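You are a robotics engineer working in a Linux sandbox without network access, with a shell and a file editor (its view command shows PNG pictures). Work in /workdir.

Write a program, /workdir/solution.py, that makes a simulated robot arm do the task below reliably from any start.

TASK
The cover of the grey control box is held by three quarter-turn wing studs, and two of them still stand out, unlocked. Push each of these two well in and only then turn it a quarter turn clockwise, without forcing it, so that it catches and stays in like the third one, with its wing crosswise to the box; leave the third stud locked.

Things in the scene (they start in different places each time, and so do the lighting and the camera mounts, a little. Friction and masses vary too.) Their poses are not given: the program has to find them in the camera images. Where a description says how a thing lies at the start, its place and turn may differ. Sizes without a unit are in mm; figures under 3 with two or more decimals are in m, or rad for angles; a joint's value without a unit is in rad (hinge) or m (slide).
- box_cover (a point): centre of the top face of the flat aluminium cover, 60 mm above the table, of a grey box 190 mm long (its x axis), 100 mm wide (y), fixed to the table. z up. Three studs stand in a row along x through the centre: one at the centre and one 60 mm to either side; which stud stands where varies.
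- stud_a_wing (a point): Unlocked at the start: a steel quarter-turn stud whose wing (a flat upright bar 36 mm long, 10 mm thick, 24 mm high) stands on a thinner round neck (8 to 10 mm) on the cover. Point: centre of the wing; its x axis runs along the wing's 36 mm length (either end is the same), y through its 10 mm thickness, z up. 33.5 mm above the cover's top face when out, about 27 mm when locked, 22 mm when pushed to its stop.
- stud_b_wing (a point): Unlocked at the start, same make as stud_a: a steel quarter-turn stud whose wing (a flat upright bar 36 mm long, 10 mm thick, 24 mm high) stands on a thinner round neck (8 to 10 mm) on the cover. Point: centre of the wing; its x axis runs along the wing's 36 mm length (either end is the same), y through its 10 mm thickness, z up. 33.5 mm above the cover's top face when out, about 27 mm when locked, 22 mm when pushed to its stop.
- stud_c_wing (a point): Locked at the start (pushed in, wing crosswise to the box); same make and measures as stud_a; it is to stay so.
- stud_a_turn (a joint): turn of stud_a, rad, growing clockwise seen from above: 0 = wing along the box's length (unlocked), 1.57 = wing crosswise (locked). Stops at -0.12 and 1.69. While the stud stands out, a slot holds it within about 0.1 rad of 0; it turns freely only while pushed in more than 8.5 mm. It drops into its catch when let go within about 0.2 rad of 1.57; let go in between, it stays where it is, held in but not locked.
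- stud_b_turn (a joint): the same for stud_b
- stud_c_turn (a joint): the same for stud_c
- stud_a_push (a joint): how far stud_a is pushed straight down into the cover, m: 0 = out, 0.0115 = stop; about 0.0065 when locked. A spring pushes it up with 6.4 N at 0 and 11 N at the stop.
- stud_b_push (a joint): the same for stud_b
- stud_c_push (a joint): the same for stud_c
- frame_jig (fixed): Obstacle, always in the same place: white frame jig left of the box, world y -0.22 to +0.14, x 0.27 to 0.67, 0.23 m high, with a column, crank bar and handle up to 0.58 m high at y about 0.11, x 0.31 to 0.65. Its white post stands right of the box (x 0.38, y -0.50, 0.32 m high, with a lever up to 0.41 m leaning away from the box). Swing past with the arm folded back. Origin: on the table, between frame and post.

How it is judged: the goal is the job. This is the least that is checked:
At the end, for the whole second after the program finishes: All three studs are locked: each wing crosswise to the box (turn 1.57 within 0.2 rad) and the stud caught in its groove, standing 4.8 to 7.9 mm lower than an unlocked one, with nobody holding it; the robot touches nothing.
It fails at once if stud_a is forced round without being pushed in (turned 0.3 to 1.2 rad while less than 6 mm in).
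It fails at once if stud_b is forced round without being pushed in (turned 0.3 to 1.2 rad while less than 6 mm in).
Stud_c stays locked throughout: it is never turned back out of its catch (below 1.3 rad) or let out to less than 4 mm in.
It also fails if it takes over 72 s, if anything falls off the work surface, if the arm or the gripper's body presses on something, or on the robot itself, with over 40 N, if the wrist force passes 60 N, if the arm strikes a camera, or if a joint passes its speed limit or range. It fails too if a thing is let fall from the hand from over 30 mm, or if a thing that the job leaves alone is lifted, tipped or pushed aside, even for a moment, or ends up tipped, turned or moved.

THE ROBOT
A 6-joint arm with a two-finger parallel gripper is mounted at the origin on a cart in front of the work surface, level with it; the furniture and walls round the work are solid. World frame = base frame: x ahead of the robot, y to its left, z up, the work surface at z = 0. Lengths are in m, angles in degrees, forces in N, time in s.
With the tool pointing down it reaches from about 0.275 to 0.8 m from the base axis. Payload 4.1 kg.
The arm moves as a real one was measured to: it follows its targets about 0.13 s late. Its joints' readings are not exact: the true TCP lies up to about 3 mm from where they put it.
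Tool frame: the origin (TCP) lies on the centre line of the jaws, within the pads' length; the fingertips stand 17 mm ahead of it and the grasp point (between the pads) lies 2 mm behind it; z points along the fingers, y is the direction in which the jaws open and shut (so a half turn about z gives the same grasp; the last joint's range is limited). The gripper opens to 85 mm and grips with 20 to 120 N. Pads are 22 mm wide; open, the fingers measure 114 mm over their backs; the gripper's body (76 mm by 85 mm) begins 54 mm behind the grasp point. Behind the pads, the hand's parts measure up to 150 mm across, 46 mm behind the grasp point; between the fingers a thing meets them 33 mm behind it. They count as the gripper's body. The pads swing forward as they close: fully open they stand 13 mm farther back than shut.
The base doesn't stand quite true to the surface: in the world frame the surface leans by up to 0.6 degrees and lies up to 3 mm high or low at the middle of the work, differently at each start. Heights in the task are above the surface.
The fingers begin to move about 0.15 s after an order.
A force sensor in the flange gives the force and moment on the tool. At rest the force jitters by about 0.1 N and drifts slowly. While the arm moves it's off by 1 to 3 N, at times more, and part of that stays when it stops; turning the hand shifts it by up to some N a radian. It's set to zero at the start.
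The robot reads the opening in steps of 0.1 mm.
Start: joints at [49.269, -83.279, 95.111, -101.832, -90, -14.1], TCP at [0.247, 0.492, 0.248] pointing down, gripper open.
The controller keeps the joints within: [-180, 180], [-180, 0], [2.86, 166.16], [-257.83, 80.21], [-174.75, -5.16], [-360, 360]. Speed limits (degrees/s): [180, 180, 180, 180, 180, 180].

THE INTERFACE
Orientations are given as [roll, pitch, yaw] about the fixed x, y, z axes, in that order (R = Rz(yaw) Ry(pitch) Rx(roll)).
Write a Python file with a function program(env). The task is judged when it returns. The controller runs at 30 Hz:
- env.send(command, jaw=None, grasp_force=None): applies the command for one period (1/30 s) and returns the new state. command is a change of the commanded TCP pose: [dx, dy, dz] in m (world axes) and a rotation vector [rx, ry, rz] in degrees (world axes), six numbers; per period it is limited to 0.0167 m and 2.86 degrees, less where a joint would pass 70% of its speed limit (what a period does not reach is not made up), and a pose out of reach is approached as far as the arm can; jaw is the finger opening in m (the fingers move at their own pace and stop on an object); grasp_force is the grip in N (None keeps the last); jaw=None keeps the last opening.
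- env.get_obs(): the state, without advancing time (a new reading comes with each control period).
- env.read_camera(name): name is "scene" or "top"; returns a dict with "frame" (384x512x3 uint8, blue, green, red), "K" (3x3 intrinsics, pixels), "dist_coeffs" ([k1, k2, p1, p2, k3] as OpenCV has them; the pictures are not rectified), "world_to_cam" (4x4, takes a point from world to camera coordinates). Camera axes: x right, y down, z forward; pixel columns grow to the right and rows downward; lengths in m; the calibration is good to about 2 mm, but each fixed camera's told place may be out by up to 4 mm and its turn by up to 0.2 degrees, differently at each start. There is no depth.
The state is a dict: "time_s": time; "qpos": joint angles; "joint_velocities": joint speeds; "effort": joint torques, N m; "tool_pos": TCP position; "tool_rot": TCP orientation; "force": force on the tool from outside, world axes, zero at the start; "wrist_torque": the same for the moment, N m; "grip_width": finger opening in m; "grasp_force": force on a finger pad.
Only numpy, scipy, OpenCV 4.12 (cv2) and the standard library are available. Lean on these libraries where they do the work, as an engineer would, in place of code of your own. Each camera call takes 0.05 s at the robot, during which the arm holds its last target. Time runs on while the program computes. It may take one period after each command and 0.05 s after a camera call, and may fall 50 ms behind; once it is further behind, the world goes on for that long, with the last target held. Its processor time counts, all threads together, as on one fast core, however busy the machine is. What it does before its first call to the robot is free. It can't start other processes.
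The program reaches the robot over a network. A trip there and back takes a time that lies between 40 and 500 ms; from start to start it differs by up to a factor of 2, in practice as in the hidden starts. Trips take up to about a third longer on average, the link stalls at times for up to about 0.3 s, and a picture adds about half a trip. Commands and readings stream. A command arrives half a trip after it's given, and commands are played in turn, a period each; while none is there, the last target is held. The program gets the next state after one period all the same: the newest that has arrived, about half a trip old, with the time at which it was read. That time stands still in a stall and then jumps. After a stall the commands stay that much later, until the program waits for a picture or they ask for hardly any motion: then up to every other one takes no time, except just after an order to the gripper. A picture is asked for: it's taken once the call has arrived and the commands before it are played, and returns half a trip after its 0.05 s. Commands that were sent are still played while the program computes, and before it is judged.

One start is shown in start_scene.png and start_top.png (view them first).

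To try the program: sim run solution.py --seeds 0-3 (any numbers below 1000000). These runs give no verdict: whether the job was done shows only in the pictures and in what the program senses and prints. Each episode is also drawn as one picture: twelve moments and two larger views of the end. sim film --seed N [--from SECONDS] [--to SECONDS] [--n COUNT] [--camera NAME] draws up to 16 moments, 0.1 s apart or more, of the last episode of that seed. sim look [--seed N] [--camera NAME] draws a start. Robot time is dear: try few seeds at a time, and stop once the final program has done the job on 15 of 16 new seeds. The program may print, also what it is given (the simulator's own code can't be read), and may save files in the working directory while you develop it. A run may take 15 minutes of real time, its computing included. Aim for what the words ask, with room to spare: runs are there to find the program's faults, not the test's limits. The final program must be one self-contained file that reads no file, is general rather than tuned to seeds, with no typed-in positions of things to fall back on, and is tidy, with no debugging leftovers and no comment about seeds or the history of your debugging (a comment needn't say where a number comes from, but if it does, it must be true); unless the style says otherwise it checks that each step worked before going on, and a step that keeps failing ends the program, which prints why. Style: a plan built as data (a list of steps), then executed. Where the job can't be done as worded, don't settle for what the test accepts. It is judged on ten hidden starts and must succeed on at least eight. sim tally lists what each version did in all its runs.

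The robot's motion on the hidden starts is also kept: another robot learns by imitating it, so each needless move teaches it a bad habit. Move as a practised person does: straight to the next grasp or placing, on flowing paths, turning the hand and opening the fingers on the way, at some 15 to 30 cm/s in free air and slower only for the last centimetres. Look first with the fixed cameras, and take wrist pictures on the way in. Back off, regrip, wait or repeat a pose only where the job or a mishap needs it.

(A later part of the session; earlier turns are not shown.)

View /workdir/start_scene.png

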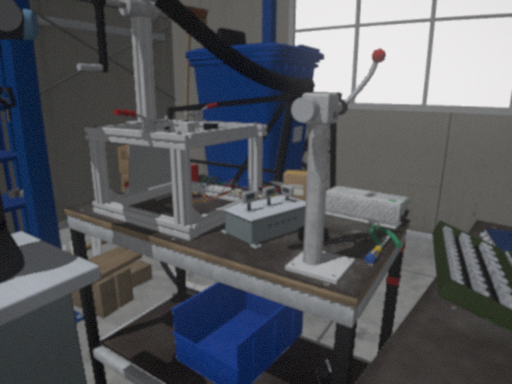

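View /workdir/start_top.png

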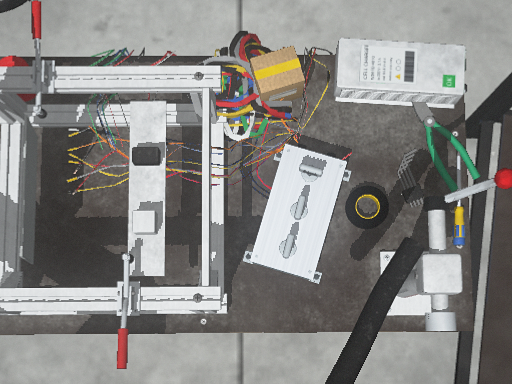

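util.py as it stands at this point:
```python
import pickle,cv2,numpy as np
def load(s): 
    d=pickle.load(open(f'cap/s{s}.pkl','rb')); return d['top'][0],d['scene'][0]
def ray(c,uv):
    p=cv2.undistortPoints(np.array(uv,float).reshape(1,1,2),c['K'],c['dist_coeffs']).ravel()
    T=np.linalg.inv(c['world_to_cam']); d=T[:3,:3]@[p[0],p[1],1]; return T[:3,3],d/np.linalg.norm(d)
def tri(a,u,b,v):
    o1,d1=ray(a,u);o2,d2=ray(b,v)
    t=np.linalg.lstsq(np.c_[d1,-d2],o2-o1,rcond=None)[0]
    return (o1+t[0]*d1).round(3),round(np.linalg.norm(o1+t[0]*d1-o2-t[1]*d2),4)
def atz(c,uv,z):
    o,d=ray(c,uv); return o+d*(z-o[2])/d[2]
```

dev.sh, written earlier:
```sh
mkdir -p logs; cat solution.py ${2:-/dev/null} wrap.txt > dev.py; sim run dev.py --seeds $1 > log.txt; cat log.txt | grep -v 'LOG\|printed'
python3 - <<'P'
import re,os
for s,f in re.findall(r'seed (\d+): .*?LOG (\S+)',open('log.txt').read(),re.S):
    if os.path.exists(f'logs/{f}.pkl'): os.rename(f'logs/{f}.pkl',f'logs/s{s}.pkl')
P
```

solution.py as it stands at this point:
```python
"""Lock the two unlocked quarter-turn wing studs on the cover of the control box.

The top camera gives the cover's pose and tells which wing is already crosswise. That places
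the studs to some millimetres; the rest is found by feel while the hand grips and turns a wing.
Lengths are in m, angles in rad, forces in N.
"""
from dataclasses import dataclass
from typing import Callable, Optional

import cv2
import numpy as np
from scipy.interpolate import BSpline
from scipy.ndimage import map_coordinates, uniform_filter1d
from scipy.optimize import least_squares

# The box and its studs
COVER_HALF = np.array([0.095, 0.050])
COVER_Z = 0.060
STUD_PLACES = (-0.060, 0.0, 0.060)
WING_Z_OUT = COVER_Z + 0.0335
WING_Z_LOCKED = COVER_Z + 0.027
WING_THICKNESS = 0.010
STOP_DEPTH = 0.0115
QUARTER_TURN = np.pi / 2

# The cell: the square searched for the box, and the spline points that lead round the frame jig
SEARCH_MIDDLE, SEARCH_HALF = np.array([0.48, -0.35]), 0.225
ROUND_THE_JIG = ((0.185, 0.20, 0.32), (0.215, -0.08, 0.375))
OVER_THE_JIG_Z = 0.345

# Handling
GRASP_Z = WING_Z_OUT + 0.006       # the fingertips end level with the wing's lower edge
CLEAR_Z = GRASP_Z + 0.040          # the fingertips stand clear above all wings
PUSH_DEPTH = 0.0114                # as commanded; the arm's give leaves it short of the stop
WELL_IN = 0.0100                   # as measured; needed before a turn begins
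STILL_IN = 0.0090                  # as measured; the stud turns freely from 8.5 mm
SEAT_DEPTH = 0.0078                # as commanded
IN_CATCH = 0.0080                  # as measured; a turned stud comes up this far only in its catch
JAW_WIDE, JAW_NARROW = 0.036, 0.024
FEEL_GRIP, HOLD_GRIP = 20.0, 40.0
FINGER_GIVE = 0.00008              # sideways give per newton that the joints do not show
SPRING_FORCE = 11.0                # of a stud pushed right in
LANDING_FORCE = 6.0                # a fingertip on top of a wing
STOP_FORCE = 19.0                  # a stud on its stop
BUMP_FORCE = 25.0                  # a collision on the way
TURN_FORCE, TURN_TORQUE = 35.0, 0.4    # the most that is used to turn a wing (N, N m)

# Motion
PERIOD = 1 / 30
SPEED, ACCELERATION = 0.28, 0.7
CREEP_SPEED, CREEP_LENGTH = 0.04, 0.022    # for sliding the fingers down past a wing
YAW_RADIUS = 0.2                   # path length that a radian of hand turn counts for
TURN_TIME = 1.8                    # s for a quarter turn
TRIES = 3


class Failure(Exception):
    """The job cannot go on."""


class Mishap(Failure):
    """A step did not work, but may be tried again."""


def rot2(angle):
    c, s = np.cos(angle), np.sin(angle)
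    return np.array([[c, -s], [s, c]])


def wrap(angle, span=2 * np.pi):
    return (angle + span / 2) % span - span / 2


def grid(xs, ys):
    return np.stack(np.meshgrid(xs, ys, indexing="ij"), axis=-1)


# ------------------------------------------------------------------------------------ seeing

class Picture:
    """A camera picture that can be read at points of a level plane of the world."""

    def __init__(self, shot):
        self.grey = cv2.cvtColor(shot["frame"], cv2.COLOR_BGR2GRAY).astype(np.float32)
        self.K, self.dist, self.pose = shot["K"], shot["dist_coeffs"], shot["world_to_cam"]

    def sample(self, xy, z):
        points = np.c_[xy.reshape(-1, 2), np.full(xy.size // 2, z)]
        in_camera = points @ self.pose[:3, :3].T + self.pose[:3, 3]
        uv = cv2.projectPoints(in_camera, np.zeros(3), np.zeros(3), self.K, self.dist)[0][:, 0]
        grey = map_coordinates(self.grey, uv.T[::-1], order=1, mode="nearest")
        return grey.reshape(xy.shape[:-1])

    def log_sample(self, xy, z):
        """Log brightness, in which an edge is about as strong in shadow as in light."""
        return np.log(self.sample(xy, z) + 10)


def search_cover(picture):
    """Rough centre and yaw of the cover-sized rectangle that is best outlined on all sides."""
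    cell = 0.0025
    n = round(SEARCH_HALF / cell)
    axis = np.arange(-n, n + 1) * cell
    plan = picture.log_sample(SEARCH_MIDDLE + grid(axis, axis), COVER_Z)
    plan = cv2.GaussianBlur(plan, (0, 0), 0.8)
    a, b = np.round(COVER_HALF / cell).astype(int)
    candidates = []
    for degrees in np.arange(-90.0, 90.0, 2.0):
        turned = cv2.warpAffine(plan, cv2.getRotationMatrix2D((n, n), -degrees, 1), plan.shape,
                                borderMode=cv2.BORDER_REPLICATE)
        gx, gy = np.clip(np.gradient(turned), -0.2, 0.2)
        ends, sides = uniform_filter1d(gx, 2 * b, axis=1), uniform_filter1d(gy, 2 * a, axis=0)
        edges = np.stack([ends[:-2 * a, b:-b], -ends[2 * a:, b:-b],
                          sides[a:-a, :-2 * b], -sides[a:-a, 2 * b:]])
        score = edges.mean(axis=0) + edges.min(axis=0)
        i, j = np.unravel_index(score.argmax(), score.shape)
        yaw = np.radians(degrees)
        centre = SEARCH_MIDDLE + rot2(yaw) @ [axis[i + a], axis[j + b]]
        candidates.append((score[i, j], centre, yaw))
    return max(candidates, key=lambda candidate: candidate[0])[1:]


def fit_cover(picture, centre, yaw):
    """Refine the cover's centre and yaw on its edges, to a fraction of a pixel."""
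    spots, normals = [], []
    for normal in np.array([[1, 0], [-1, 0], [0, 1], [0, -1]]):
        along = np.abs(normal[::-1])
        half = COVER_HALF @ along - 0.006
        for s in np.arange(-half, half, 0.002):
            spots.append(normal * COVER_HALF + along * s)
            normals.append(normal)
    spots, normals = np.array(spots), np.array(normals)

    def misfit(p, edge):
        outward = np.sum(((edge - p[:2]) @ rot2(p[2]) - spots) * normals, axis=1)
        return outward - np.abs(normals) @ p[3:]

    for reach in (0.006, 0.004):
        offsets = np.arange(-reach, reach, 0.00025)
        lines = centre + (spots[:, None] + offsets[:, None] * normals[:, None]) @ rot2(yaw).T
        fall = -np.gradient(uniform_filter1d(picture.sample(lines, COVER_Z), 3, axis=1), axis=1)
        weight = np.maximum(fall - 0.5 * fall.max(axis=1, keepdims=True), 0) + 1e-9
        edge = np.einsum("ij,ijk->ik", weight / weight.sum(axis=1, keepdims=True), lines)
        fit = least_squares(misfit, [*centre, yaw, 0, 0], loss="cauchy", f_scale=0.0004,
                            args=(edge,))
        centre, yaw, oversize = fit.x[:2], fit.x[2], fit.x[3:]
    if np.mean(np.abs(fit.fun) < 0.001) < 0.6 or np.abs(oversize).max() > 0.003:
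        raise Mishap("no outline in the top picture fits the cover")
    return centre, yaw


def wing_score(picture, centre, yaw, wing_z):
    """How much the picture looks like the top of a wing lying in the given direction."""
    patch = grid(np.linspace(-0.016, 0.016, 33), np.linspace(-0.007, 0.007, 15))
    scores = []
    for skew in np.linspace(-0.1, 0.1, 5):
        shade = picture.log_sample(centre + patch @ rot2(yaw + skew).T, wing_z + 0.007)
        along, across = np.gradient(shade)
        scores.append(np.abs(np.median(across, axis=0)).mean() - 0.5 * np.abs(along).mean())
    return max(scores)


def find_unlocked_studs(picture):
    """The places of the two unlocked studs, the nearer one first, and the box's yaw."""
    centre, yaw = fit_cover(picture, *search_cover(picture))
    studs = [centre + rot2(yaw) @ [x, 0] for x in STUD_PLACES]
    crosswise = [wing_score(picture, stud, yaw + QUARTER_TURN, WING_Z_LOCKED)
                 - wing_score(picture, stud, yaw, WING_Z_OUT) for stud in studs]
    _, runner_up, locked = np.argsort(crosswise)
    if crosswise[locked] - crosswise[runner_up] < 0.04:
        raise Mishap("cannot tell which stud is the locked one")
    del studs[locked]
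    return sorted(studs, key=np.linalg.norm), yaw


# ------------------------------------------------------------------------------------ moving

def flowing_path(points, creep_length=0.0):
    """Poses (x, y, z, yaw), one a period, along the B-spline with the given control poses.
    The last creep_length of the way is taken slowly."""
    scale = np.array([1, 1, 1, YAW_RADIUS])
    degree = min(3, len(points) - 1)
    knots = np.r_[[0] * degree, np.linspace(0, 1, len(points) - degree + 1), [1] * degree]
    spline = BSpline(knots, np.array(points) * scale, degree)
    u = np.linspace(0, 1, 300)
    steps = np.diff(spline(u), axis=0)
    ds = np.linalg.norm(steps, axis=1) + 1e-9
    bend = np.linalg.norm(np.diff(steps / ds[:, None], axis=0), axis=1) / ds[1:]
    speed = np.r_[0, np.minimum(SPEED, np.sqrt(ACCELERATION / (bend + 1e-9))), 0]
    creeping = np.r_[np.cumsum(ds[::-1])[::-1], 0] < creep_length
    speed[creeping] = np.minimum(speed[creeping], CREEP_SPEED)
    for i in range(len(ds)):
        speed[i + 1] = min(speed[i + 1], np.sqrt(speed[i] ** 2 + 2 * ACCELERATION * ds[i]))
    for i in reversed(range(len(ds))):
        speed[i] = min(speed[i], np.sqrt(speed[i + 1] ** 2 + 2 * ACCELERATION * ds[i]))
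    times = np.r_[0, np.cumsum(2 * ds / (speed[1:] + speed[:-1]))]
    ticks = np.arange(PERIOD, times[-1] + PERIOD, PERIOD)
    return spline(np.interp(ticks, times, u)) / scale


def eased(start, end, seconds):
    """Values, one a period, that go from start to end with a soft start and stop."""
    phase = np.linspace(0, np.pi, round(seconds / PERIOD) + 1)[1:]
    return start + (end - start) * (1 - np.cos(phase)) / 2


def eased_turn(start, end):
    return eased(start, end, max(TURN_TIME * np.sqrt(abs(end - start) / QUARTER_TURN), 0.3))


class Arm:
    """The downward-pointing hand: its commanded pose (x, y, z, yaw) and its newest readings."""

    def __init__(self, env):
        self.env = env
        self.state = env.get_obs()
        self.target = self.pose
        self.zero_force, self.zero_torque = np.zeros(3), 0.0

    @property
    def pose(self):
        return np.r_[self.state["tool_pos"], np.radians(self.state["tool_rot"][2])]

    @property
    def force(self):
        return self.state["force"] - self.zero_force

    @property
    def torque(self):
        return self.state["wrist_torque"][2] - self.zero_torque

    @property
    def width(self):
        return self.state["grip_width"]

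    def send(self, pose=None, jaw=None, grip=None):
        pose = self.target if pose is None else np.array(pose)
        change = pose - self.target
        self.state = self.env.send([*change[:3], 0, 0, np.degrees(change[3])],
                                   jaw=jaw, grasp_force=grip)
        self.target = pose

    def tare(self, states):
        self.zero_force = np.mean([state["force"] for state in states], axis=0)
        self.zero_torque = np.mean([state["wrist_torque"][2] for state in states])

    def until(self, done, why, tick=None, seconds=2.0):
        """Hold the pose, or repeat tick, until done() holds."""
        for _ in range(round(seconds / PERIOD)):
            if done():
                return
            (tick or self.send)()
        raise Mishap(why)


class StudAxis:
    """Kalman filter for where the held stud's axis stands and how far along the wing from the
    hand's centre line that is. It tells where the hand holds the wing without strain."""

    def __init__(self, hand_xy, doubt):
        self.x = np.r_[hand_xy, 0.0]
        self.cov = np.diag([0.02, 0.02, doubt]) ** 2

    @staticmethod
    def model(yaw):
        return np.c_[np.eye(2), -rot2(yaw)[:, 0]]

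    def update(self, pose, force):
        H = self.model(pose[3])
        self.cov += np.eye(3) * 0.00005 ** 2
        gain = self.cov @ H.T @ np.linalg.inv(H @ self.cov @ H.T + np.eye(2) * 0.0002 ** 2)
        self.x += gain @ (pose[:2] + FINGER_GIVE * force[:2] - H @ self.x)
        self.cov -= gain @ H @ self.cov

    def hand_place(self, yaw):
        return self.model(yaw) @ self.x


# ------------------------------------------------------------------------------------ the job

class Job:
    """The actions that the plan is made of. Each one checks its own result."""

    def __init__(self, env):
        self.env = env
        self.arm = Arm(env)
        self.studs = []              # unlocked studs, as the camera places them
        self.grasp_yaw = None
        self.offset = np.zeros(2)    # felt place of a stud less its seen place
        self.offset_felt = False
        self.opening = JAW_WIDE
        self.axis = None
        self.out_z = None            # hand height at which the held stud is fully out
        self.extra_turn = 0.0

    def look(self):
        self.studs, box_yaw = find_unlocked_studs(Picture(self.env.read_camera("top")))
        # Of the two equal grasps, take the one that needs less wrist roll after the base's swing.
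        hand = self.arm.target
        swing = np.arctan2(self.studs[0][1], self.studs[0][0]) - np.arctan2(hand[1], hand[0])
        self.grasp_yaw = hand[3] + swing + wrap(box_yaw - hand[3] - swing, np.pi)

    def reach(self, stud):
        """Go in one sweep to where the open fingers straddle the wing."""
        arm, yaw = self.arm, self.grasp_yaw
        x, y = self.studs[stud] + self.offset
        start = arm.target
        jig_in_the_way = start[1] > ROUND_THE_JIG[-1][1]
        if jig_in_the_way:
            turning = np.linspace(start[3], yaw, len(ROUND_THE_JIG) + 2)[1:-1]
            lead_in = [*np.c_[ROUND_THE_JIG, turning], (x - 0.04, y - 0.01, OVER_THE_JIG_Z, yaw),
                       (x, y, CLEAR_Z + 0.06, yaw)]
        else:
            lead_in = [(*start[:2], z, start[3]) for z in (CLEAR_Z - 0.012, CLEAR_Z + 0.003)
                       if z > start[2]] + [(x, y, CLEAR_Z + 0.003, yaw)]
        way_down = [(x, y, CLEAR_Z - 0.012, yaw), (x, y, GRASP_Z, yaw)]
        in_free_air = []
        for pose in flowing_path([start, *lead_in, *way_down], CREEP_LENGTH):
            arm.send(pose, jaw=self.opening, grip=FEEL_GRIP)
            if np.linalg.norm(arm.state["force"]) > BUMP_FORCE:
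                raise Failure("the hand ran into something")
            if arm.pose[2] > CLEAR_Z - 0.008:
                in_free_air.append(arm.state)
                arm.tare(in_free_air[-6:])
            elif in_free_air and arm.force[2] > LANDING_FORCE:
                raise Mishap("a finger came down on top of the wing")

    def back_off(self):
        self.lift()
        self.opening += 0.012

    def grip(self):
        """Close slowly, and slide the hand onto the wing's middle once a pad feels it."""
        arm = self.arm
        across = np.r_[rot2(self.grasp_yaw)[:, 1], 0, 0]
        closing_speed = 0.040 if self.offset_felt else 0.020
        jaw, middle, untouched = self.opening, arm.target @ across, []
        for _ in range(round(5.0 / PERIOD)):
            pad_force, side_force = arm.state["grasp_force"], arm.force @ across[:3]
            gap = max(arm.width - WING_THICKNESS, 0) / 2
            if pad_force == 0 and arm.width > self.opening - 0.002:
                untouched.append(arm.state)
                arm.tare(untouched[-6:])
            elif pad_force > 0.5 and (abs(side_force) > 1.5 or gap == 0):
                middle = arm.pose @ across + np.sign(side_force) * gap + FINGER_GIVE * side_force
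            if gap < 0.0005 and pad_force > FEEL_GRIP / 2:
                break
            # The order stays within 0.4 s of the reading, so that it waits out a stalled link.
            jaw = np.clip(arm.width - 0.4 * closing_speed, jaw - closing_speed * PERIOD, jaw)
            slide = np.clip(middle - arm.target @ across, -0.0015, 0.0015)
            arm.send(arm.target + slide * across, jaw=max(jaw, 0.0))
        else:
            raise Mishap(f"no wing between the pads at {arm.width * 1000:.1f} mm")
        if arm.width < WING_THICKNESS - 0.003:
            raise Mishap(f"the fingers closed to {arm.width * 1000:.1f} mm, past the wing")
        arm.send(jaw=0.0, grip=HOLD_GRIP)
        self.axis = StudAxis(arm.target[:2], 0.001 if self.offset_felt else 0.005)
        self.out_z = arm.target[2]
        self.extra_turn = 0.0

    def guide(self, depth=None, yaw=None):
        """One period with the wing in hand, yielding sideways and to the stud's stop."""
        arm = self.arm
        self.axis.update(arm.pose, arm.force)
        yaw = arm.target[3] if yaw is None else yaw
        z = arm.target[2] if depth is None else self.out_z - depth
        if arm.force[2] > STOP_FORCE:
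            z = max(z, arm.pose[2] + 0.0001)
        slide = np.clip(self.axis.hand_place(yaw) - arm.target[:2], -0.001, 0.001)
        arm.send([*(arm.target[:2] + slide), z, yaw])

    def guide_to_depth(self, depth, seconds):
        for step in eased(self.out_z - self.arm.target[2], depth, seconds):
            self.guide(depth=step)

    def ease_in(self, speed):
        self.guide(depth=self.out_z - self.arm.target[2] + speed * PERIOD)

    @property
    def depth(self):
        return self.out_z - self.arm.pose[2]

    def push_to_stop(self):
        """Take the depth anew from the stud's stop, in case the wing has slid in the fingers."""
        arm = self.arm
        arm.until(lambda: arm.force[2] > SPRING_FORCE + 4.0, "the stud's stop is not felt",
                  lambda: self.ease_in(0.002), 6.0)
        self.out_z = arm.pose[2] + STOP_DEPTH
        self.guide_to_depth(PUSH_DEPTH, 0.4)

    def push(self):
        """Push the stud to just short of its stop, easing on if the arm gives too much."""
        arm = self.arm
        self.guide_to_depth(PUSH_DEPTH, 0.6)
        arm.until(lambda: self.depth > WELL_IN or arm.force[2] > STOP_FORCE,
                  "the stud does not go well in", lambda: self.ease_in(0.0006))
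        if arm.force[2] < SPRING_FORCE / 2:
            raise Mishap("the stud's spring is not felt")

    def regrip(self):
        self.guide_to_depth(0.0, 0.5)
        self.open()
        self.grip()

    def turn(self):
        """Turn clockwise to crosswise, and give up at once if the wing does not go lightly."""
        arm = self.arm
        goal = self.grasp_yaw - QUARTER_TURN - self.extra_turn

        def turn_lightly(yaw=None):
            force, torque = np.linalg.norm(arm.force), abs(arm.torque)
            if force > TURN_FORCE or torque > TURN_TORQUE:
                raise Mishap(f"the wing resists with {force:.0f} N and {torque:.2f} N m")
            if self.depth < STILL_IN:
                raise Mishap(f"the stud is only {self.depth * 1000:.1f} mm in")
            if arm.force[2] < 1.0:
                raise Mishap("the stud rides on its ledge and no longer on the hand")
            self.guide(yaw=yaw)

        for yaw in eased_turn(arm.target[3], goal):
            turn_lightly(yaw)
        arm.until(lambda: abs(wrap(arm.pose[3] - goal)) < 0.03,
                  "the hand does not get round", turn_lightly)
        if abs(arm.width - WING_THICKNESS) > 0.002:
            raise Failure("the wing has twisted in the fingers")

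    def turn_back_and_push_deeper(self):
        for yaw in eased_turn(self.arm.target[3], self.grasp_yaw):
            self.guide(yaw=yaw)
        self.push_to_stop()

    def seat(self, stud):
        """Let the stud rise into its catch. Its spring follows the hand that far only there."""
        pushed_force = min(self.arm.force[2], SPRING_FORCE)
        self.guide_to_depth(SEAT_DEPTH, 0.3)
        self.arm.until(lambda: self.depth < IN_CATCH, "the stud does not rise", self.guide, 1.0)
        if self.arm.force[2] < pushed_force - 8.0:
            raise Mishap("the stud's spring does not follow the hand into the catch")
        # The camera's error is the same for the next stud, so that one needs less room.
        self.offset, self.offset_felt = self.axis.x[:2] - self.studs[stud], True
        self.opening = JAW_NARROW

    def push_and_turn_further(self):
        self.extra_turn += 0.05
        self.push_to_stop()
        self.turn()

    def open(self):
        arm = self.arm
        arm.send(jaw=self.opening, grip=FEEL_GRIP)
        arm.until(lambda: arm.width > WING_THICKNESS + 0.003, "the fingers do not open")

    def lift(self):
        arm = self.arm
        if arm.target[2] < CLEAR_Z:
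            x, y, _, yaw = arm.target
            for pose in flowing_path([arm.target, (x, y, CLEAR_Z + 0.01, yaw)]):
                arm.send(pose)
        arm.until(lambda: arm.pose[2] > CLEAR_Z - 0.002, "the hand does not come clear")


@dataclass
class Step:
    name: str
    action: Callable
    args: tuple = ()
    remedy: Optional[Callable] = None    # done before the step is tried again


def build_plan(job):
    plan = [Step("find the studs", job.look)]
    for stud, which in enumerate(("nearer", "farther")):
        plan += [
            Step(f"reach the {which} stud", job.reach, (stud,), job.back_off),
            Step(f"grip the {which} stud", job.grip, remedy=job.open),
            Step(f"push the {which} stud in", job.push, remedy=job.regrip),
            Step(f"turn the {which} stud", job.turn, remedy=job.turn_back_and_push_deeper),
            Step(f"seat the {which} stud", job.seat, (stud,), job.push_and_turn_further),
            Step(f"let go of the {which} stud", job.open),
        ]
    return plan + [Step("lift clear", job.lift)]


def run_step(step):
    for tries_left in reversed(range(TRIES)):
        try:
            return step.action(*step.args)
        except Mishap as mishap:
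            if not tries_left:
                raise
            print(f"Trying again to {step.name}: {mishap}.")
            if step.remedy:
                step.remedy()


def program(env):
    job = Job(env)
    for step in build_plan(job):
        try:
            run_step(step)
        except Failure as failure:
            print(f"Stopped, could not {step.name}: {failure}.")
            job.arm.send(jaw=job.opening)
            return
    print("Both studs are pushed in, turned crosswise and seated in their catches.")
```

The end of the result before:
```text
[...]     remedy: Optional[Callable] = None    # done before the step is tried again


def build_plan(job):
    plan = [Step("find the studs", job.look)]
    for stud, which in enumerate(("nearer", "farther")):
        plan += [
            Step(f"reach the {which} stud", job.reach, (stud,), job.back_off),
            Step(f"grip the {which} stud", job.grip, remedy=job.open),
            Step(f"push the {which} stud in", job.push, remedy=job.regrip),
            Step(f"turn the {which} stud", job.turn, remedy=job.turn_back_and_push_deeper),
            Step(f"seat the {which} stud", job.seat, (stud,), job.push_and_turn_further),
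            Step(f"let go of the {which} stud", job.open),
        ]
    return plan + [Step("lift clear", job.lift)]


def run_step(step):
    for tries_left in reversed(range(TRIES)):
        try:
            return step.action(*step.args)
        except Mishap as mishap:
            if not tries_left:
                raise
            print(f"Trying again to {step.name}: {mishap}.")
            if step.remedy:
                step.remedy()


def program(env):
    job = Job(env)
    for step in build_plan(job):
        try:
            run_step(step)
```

```bash
cd /workdir; sed -i "s/# the fingertips end level with/# the fingertips end about level with/" solution.py; for s in $(seq 200 239); do sim look --seed $s --camera top; done > looks.txt; python3 - <<'E'
from util import *
import solution as S
t,_=load(0); ims=[]; M=[]
for l in open('looks.txt'):
    f=cv2.imread(l.split()[-1]); P=S.Picture(dict(t,frame=f))
    try:
        st,y=S.find_unlocked_studs(P); c,y=S.fit_cover(P,*S.search_cover(P))
        w=np.sort([S.wing_score(P,p,y+np.pi/2,S.WING_Z_LOCKED)-S.wing_score(P,p,y,S.WING_Z_OUT) for p in [c+S.rot2(y)@[k,0] for k in S.STUD_PLACES]]); M.append((round(w[2]-w[1],2),round(np.degrees(y))))
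        for p in st:
            q=t['world_to_cam']@[*p,.1,1]; uv=t['K']@q[:3]; cv2.circle(f,tuple((uv[:2]/uv[2]).round().astype(int).tolist()),3,(0,0,255),-1)
    except S.Failure as e: print(l,e)
    ims.append(f[90:320,200:390])
print(M)
cv2.imwrite('m.png',np.vstack([np.hstack(ims[i:i+8]) for i in range(0,40,8)]))
E
```

View /workdir/m.png

```text
[(np.float32(0.31), 7), (np.float32(0.33), -1), (np.float32(0.25), 3), (np.float32(0.24), 9), (np.float32(0.27), -1), (np.float32(0.22), -7), (np.float32(0.19), 12), (np.float32(0.26), 2), (np.float32(0.27), -1), (np.float32(0.2), -16), (np.float32(0.32), -1), (np.float32(0.24), 17), (np.float32(0.23), -3), (np.float32(0.24), 7), (np.float32(0.29), 28), (np.float32(0.24), 31), (np.float32(0.23), 22), (np.float32(0.28), 6), (np.float32(0.23), -3), (np.float32(0.19), 7), (np.float32(0.22), 2), (np.float32(0.22), -3), (np.float32(0.21), -5), (np.float32(0.23), 2), (np.float32(0.19), 6), (np.float32(0.36), -29), (np.float32(0.22), 24), (np.float32(0.18), 19), (np.float32(0.22), 10), (np.float32(0.18), 3), (np.float32(0.28), 0), (np.float32(0.18), -14), (np.float32(0.3), 24), (np.float32(0.23), 20), (np.float32(0.24), 19), (np.float32(0.25), 18), (np.float32(0.27), -6), (np.float32(0.26), 17), (np.float32(0.3), -1), (np.float32(0.3), 20)]
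```

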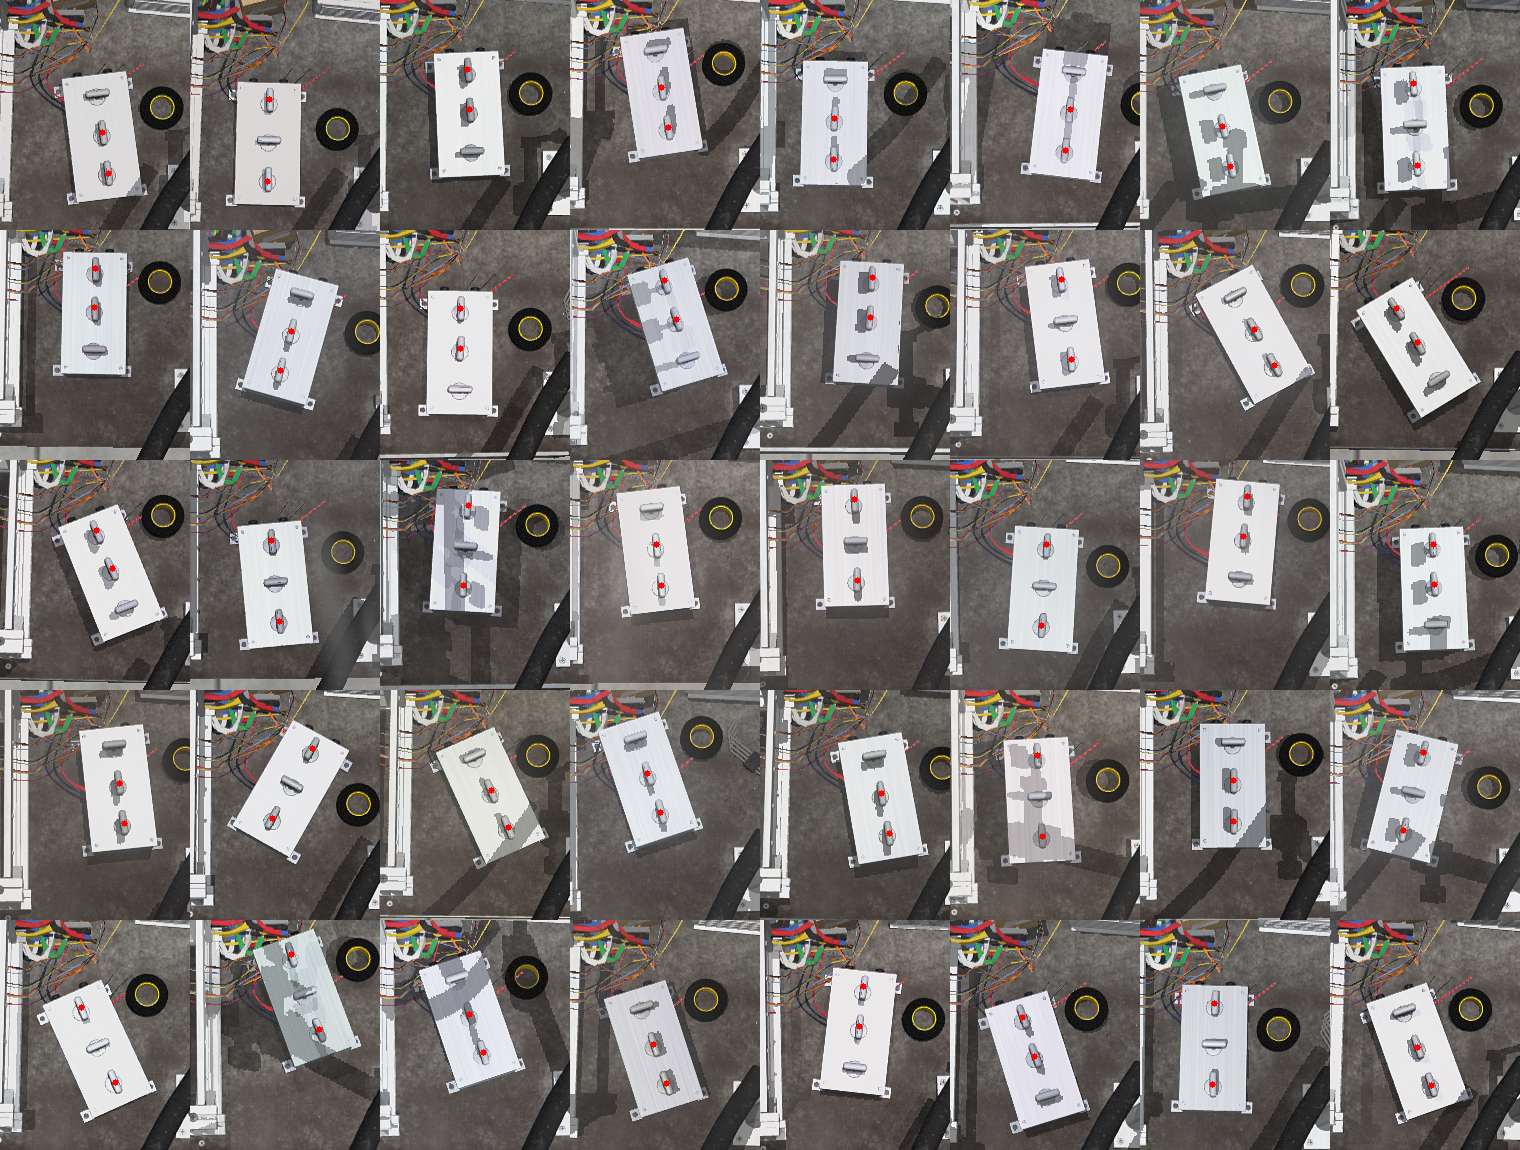

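```bash
cd /workdir; sim run solution.py --seeds 1000-1003 | tee f1.txt
```

```text
seed 1000: ran (18.27 s, 0.06 s of it while the program computed)
  peaks (forces smoothed over 0.04 s; joint_speed as a share of its limit): {'wrist_N': 11.11, 'joint_speed': 0.44}
  printed:
    Both studs are pushed in, turned crosswise and seated in their catches.
seed 1001: ran (18.67 s, 0.07 s of it while the program computed)
  peaks (forces smoothed over 0.04 s; joint_speed as a share of its limit): {'wrist_N': 17.98, 'joint_speed': 0.44}
  printed:
    Both studs are pushed in, turned crosswise and seated in their catches.
seed 1002: ran (18.4 s, 0.06 s of it while the program computed)
  peaks (forces smoothed over 0.04 s; joint_speed as a share of its limit): {'wrist_N': 11.42, 'joint_speed': 0.43}
  printed:
    Both studs are pushed in, turned crosswise and seated in their catches.
seed 1003: ran (18.66 s, 0.05 s of it while the program computed)
  peaks (forces smoothed over 0.04 s; joint_speed as a share of its limit): {'wrist_N': 11.06, 'joint_speed': 0.44}
  printed:
    Both studs are pushed in, turned crosswise and seated in their catches.
seed 1000 drawn, picture: /workdir/pics/film_33_1000.png
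seed 1001 drawn, picture: /workdir/pics/film_33_1001.png
seed 1002 drawn, picture: /workdir/pics/film_33_1002.png
seed 1003 drawn, picture: /workdir/pics/film_33_1003.png
4 run
```

```bash
cd /workdir; cat > ends.py <<'E'
import cv2,numpy as np,sys,re
R=[]
for s,f in re.findall(r'seed (\d+) drawn, picture: (\S+)',open(sys.argv[1]).read()):
    im=cv2.imread(f); a=cv2.resize(im[675+120:675+360,230:470],(480,480),interpolation=cv2.INTER_CUBIC); b=cv2.resize(im[675+170:675+300,860:1020],(590,480),interpolation=cv2.INTER_CUBIC)
    r=np.hstack([a,b]); cv2.putText(r,s,(5,25),0,.9,(0,255,255),2); R.append(r)
cv2.imwrite('m.png',np.vstack([np.hstack(R[i:i+2]) for i in range(0,len(R),2)]))
E
python3 ends.py f1.txt
```

View /workdir/m.png

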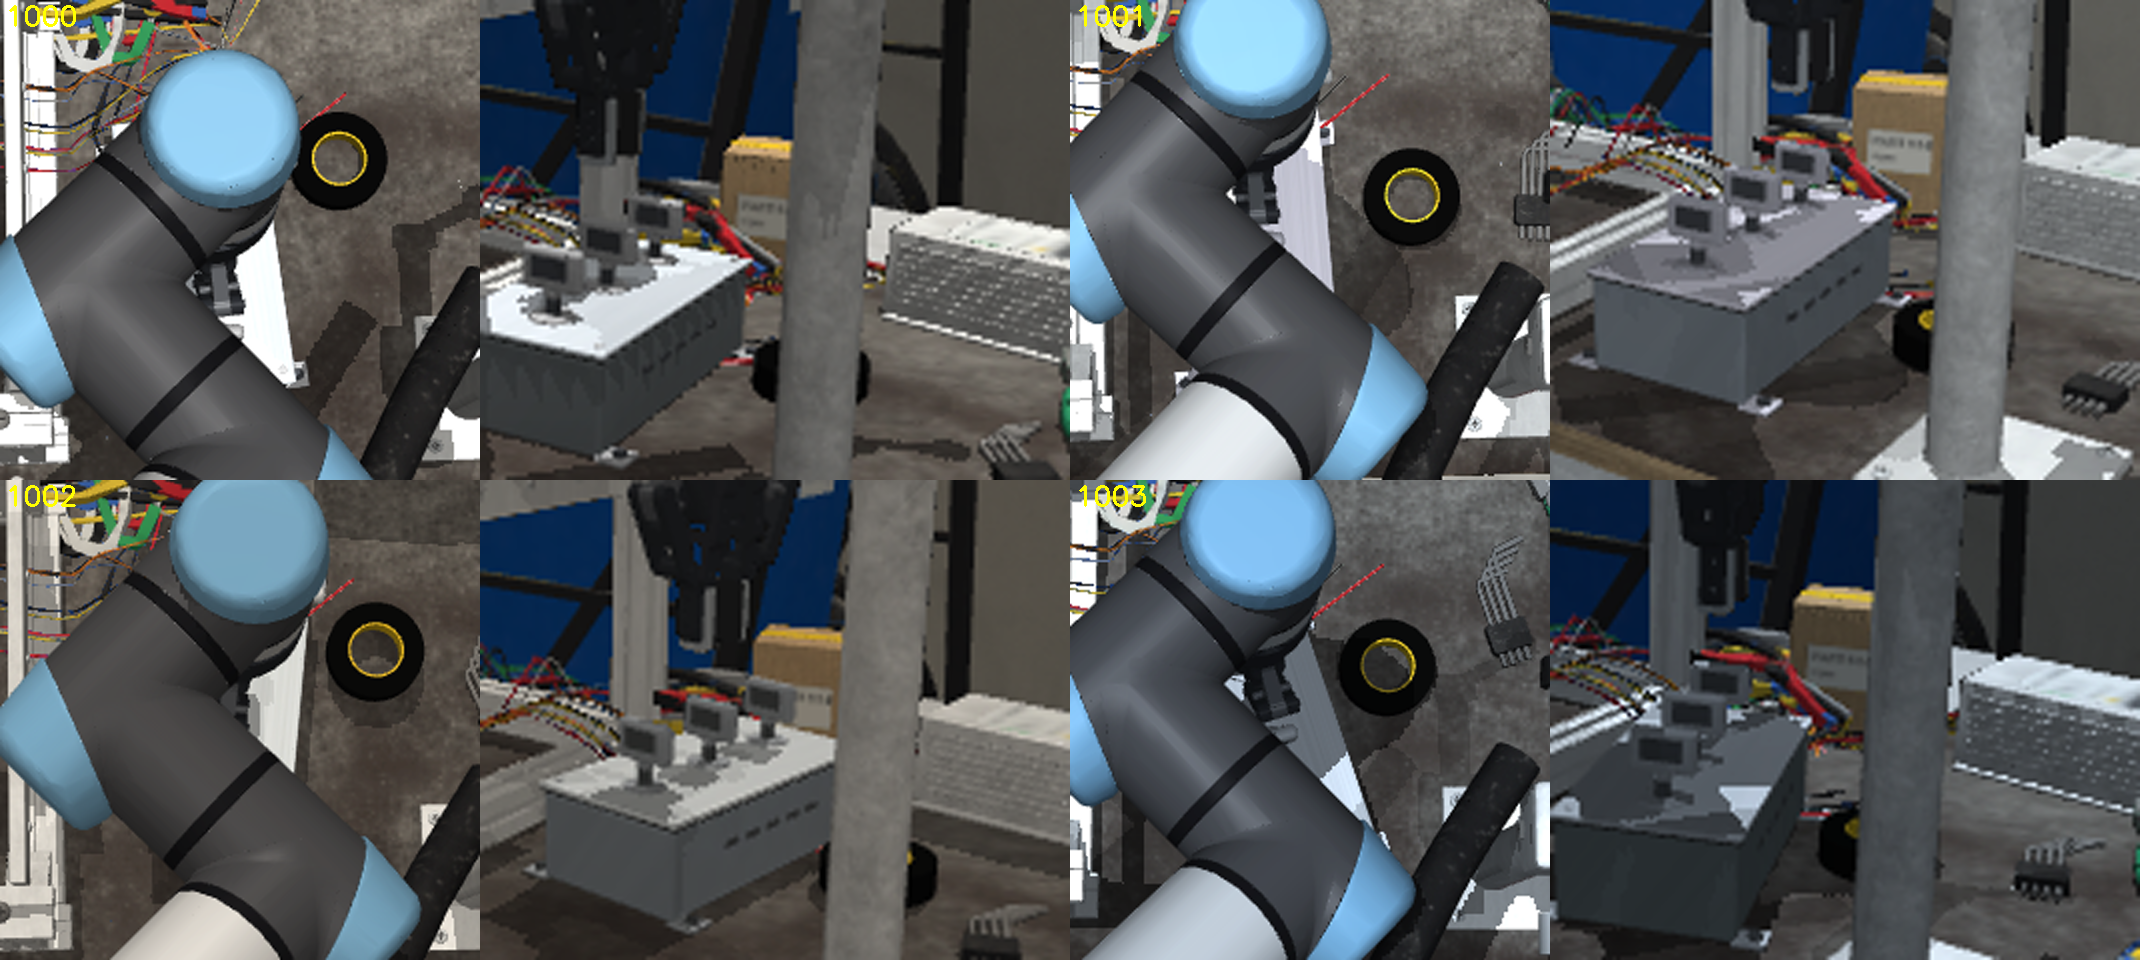

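```bash
cd /workdir; sim run solution.py --seeds 215,216,225,233 > f2.txt; grep -v printed f2.txt; sim run solution.py --seeds 1004-1011 > f3.txt; grep -v 'printed\|drawn' f3.txt; cat f2.txt f3.txt > f4.txt; python3 - <<'E'
import cv2,numpy as np,re
R=[]
for s,f in re.findall(r'seed (\d+) drawn, picture: (\S+)',open('f4.txt').read()):
    im=cv2.imread(f); r=cv2.resize(im[675+165:675+295,840:1000],(512,416),interpolation=cv2.INTER_CUBIC); cv2.putText(r,s,(5,25),0,.9,(0,255,255),2); R.append(r)
print(len(R)); cv2.imwrite('m.png',np.vstack([np.hstack(R[i:i+4]) for i in range(0,len(R),4)]))
E
```

View /workdir/m.png

```text
seed 215: ran (18.21 s)
  peaks (forces smoothed over 0.04 s; joint_speed as a share of its limit): {'wrist_N': 11.66, 'joint_speed': 0.44}
    Both studs are pushed in, turned crosswise and seated in their catches.
seed 216: ran (18.53 s, 0.06 s of it while the program computed)
  peaks (forces smoothed over 0.04 s; joint_speed as a share of its limit): {'wrist_N': 11.16, 'joint_speed': 0.44}
    Both studs are pushed in, turned crosswise and seated in their catches.
seed 225: ran (18.87 s, 0.05 s of it while the program computed)
  peaks (forces smoothed over 0.04 s; joint_speed as a share of its limit): {'wrist_N': 11.3, 'joint_speed': 0.43}
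    Both studs are pushed in, turned crosswise and seated in their catches.
seed 233: ran (18.82 s, 0.05 s of it while the program computed)
  peaks (forces smoothed over 0.04 s; joint_speed as a share of its limit): {'wrist_N': 11.99, 'joint_speed': 0.44}
    Both studs are pushed in, turned crosswise and seated in their catches.
seed 215 drawn, picture: /workdir/pics/film_37_215.png
seed 216 drawn, picture: /workdir/pics/film_37_216.png
seed 225 drawn, picture: /workdir/pics/film_37_225.png
seed 233 drawn, picture: /workdir/pics/film_37_233.png
4 run
seed 1004: ran (18.67 s, 0.06 s of it while the program computed)
  peaks (forces smoothed over 0.04 s; joint_speed as a share of its limit): {'wrist_N': 11.24, 'joint_speed': 0.43}
    Both studs are pushed in, turned crosswise and seated in their catches.
seed 1005: ran (18.61 s, 0.05 s of it while the program computed)
  peaks (forces smoothed over 0.04 s; joint_speed as a share of its limit): {'wrist_N': 11.21, 'joint_speed': 0.43}
    Both studs are pushed in, turned crosswise and seated in their catches.
seed 1006: ran (18.1 s)
  peaks (forces smoothed over 0.04 s; joint_speed as a share of its limit): {'wrist_N': 10.97, 'joint_speed': 0.44}
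    Both studs are pushed in, turned crosswise and seated in their catches.
seed 1007: ran (18.35 s)
  peaks (forces smoothed over 0.04 s; joint_speed as a share of its limit): {'wrist_N': 11.41, 'joint_speed': 0.44}
    Both studs are pushed in, turned crosswise and seated in their catches.
seed 1008: ran (18.64 s, 0.05 s of it while the program computed)
  peaks (forces smoothed over 0.04 s; joint_speed as a share of its limit): {'wrist_N': 11.29, 'joint_speed': 0.43}
    Both studs are pushed in, turned crosswise and seated in their catches.
seed 1009: ran (18.31 s)
  peaks (forces smoothed over 0.04 s; joint_speed as a share of its limit): {'wrist_N': 11.65, 'joint_speed': 0.43}
    Both studs are pushed in, turned crosswise and seated in their catches.
seed 1010: ran (18.27 s, 0.05 s of it while the program computed)
  peaks (forces smoothed over 0.04 s; joint_speed as a share of its limit): {'wrist_N': 11.75, 'joint_speed': 0.44}
    Both studs are pushed in, turned crosswise and seated in their catches.
seed 1011: ran (18.92 s)
  peaks (forces smoothed over 0.04 s; joint_speed as a share of its limit): {'wrist_N': 14.92, 'joint_speed': 0.43}
    Both studs are pushed in, turned crosswise and seated in their catches.
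8 run
12
```

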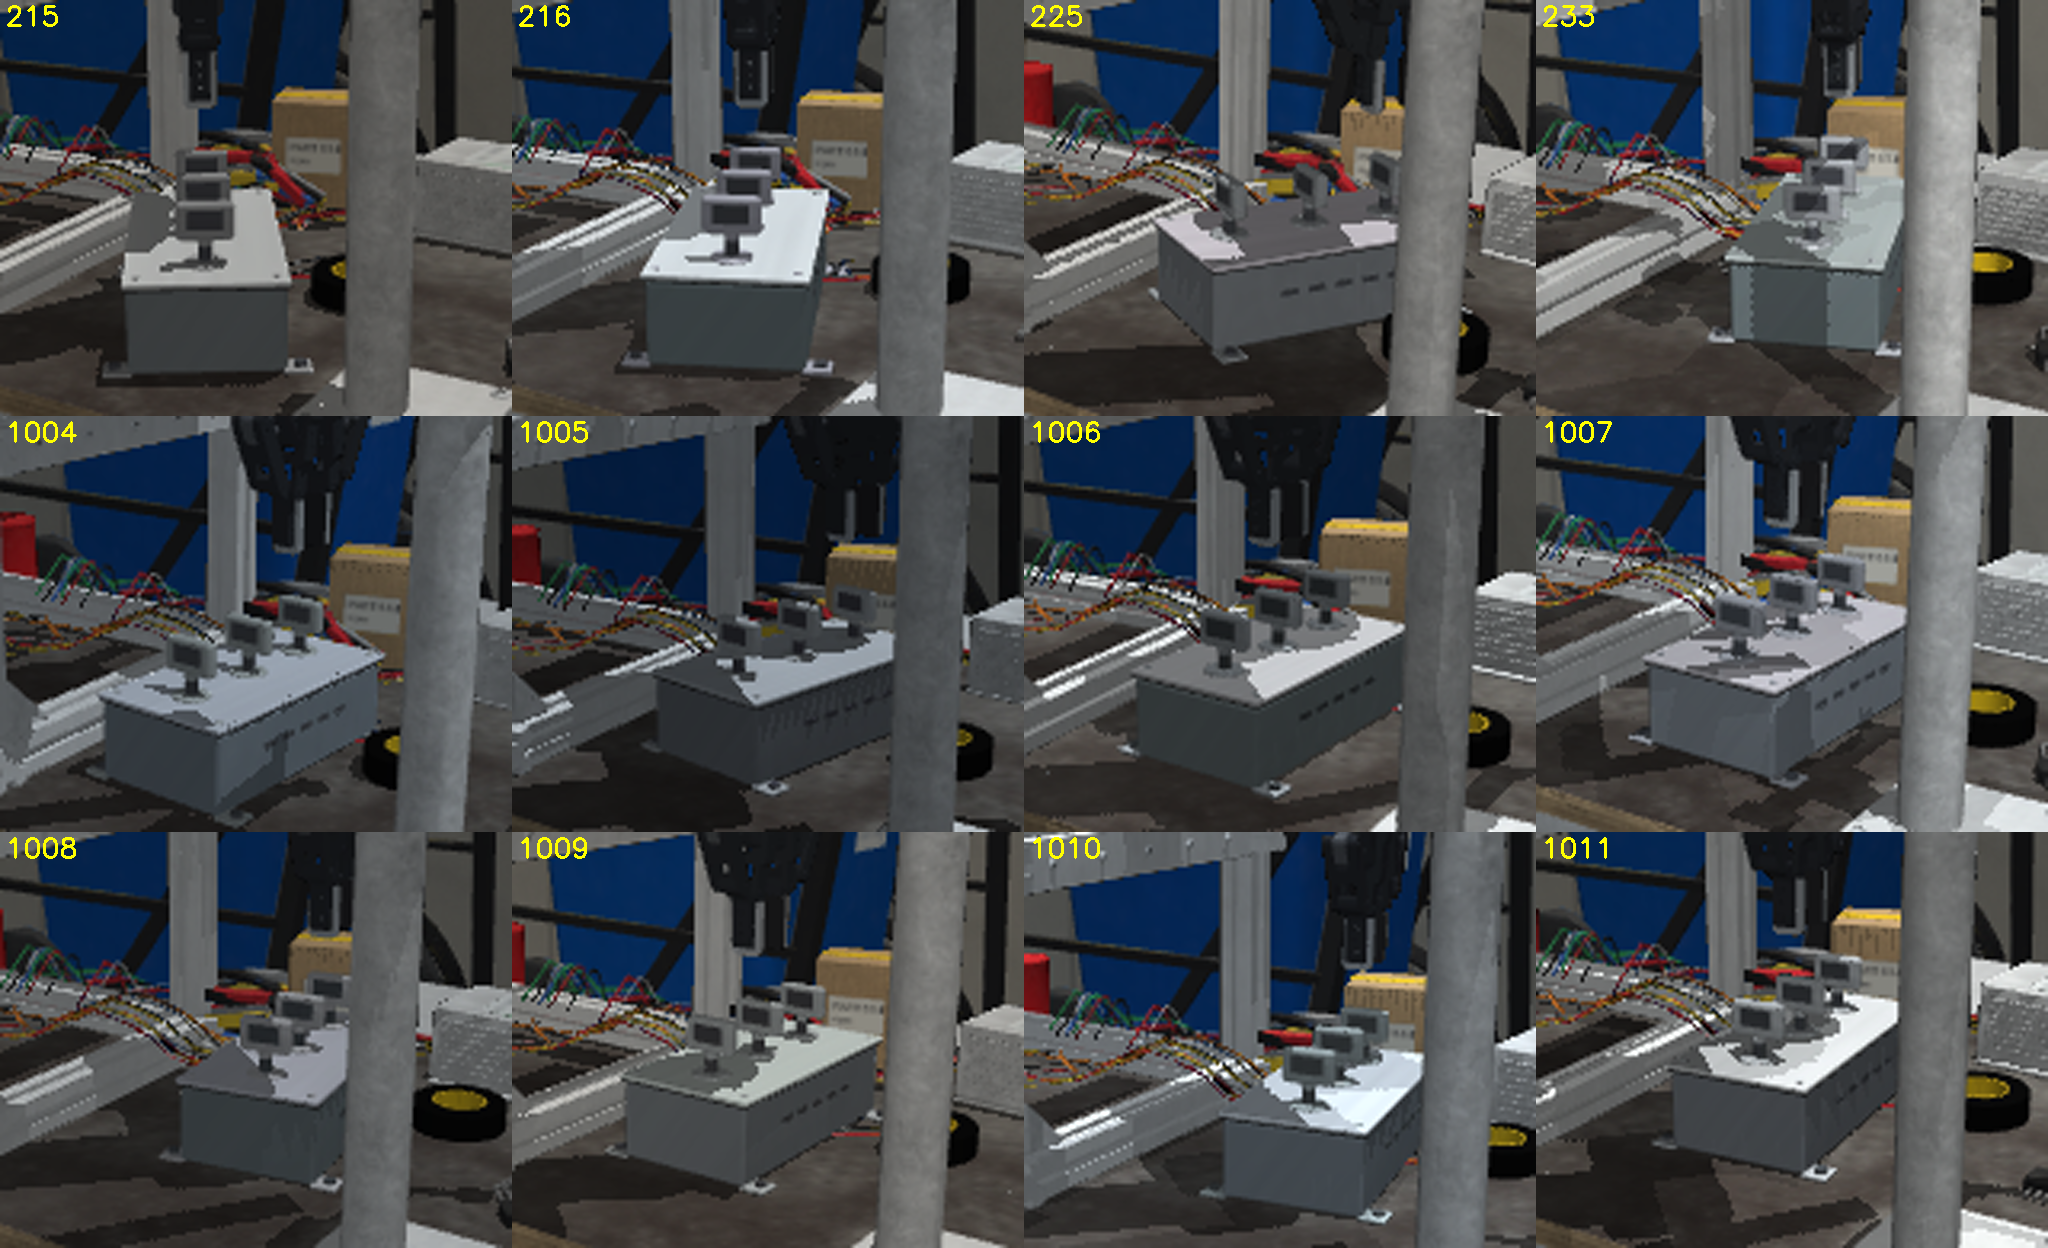

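```bash
cd /workdir; sim tally; grep -n -i 'seed\|pickle\|debug' solution.py; mkdir -p scratch; mv cap logs cap.py exp1.py dev.py dev.sh clear.py ends.py show.py tv.py util.py vis.py *.txt log1.pkl m.png s.png scratch/; rm -rf __pycache__; ls
```

```text
version 1, cap.py: 1 runs, on seeds 0; peak wrist force 0 N, highest fall 0 mm, largest shift of a thing to be left alone 0 mm
version 2, cap.py: 19 runs, on seeds 1-19; peak wrist force 0 N, highest fall 0 mm, largest shift of a thing to be left alone 0 mm
version 3, exp1.py: 1 runs, on seeds 0; peak wrist force 52 N, highest fall 0 mm, largest shift of a thing to be left alone 0 mm
version 4, dev.py: 2 runs, on seeds 0,12; peak wrist force 12 N, highest fall 0 mm, largest shift of a thing to be left alone 0 mm
version 5, dev.py: 1 runs, on seeds 12; peak wrist force 11 N, highest fall 0 mm, largest shift of a thing to be left alone 0 mm
version 6, dev.py: 1 runs, on seeds 8; peak wrist force 20 N, highest fall 0 mm, largest shift of a thing to be left alone 0 mm
version 7, dev.py: 1 runs, on seeds 6; peak wrist force 17 N, highest fall 0 mm, largest shift of a thing to be left alone 0 mm
version 8, dev.py: 1 runs, on seeds 3; peak wrist force 13 N, highest fall 0 mm, largest shift of a thing to be left alone 0 mm
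version 9, dev.py: 1 runs, on seeds 4; peak wrist force 31 N, highest fall 0 mm, largest shift of a thing to be left alone 0 mm
version 10, dev.py: 1 runs, on seeds 4; peak wrist force 20 N, highest fall 0 mm, largest shift of a thing to be left alone 0 mm
version 11, solution.py as it stands: 16 runs, on seeds 215-216,225,233,1000-1011; peak wrist force 18 N, highest fall 0 mm, largest shift of a thing to be left alone 0 mm
pics
scratch
solution.py
start_scene.png
start_top.png
```

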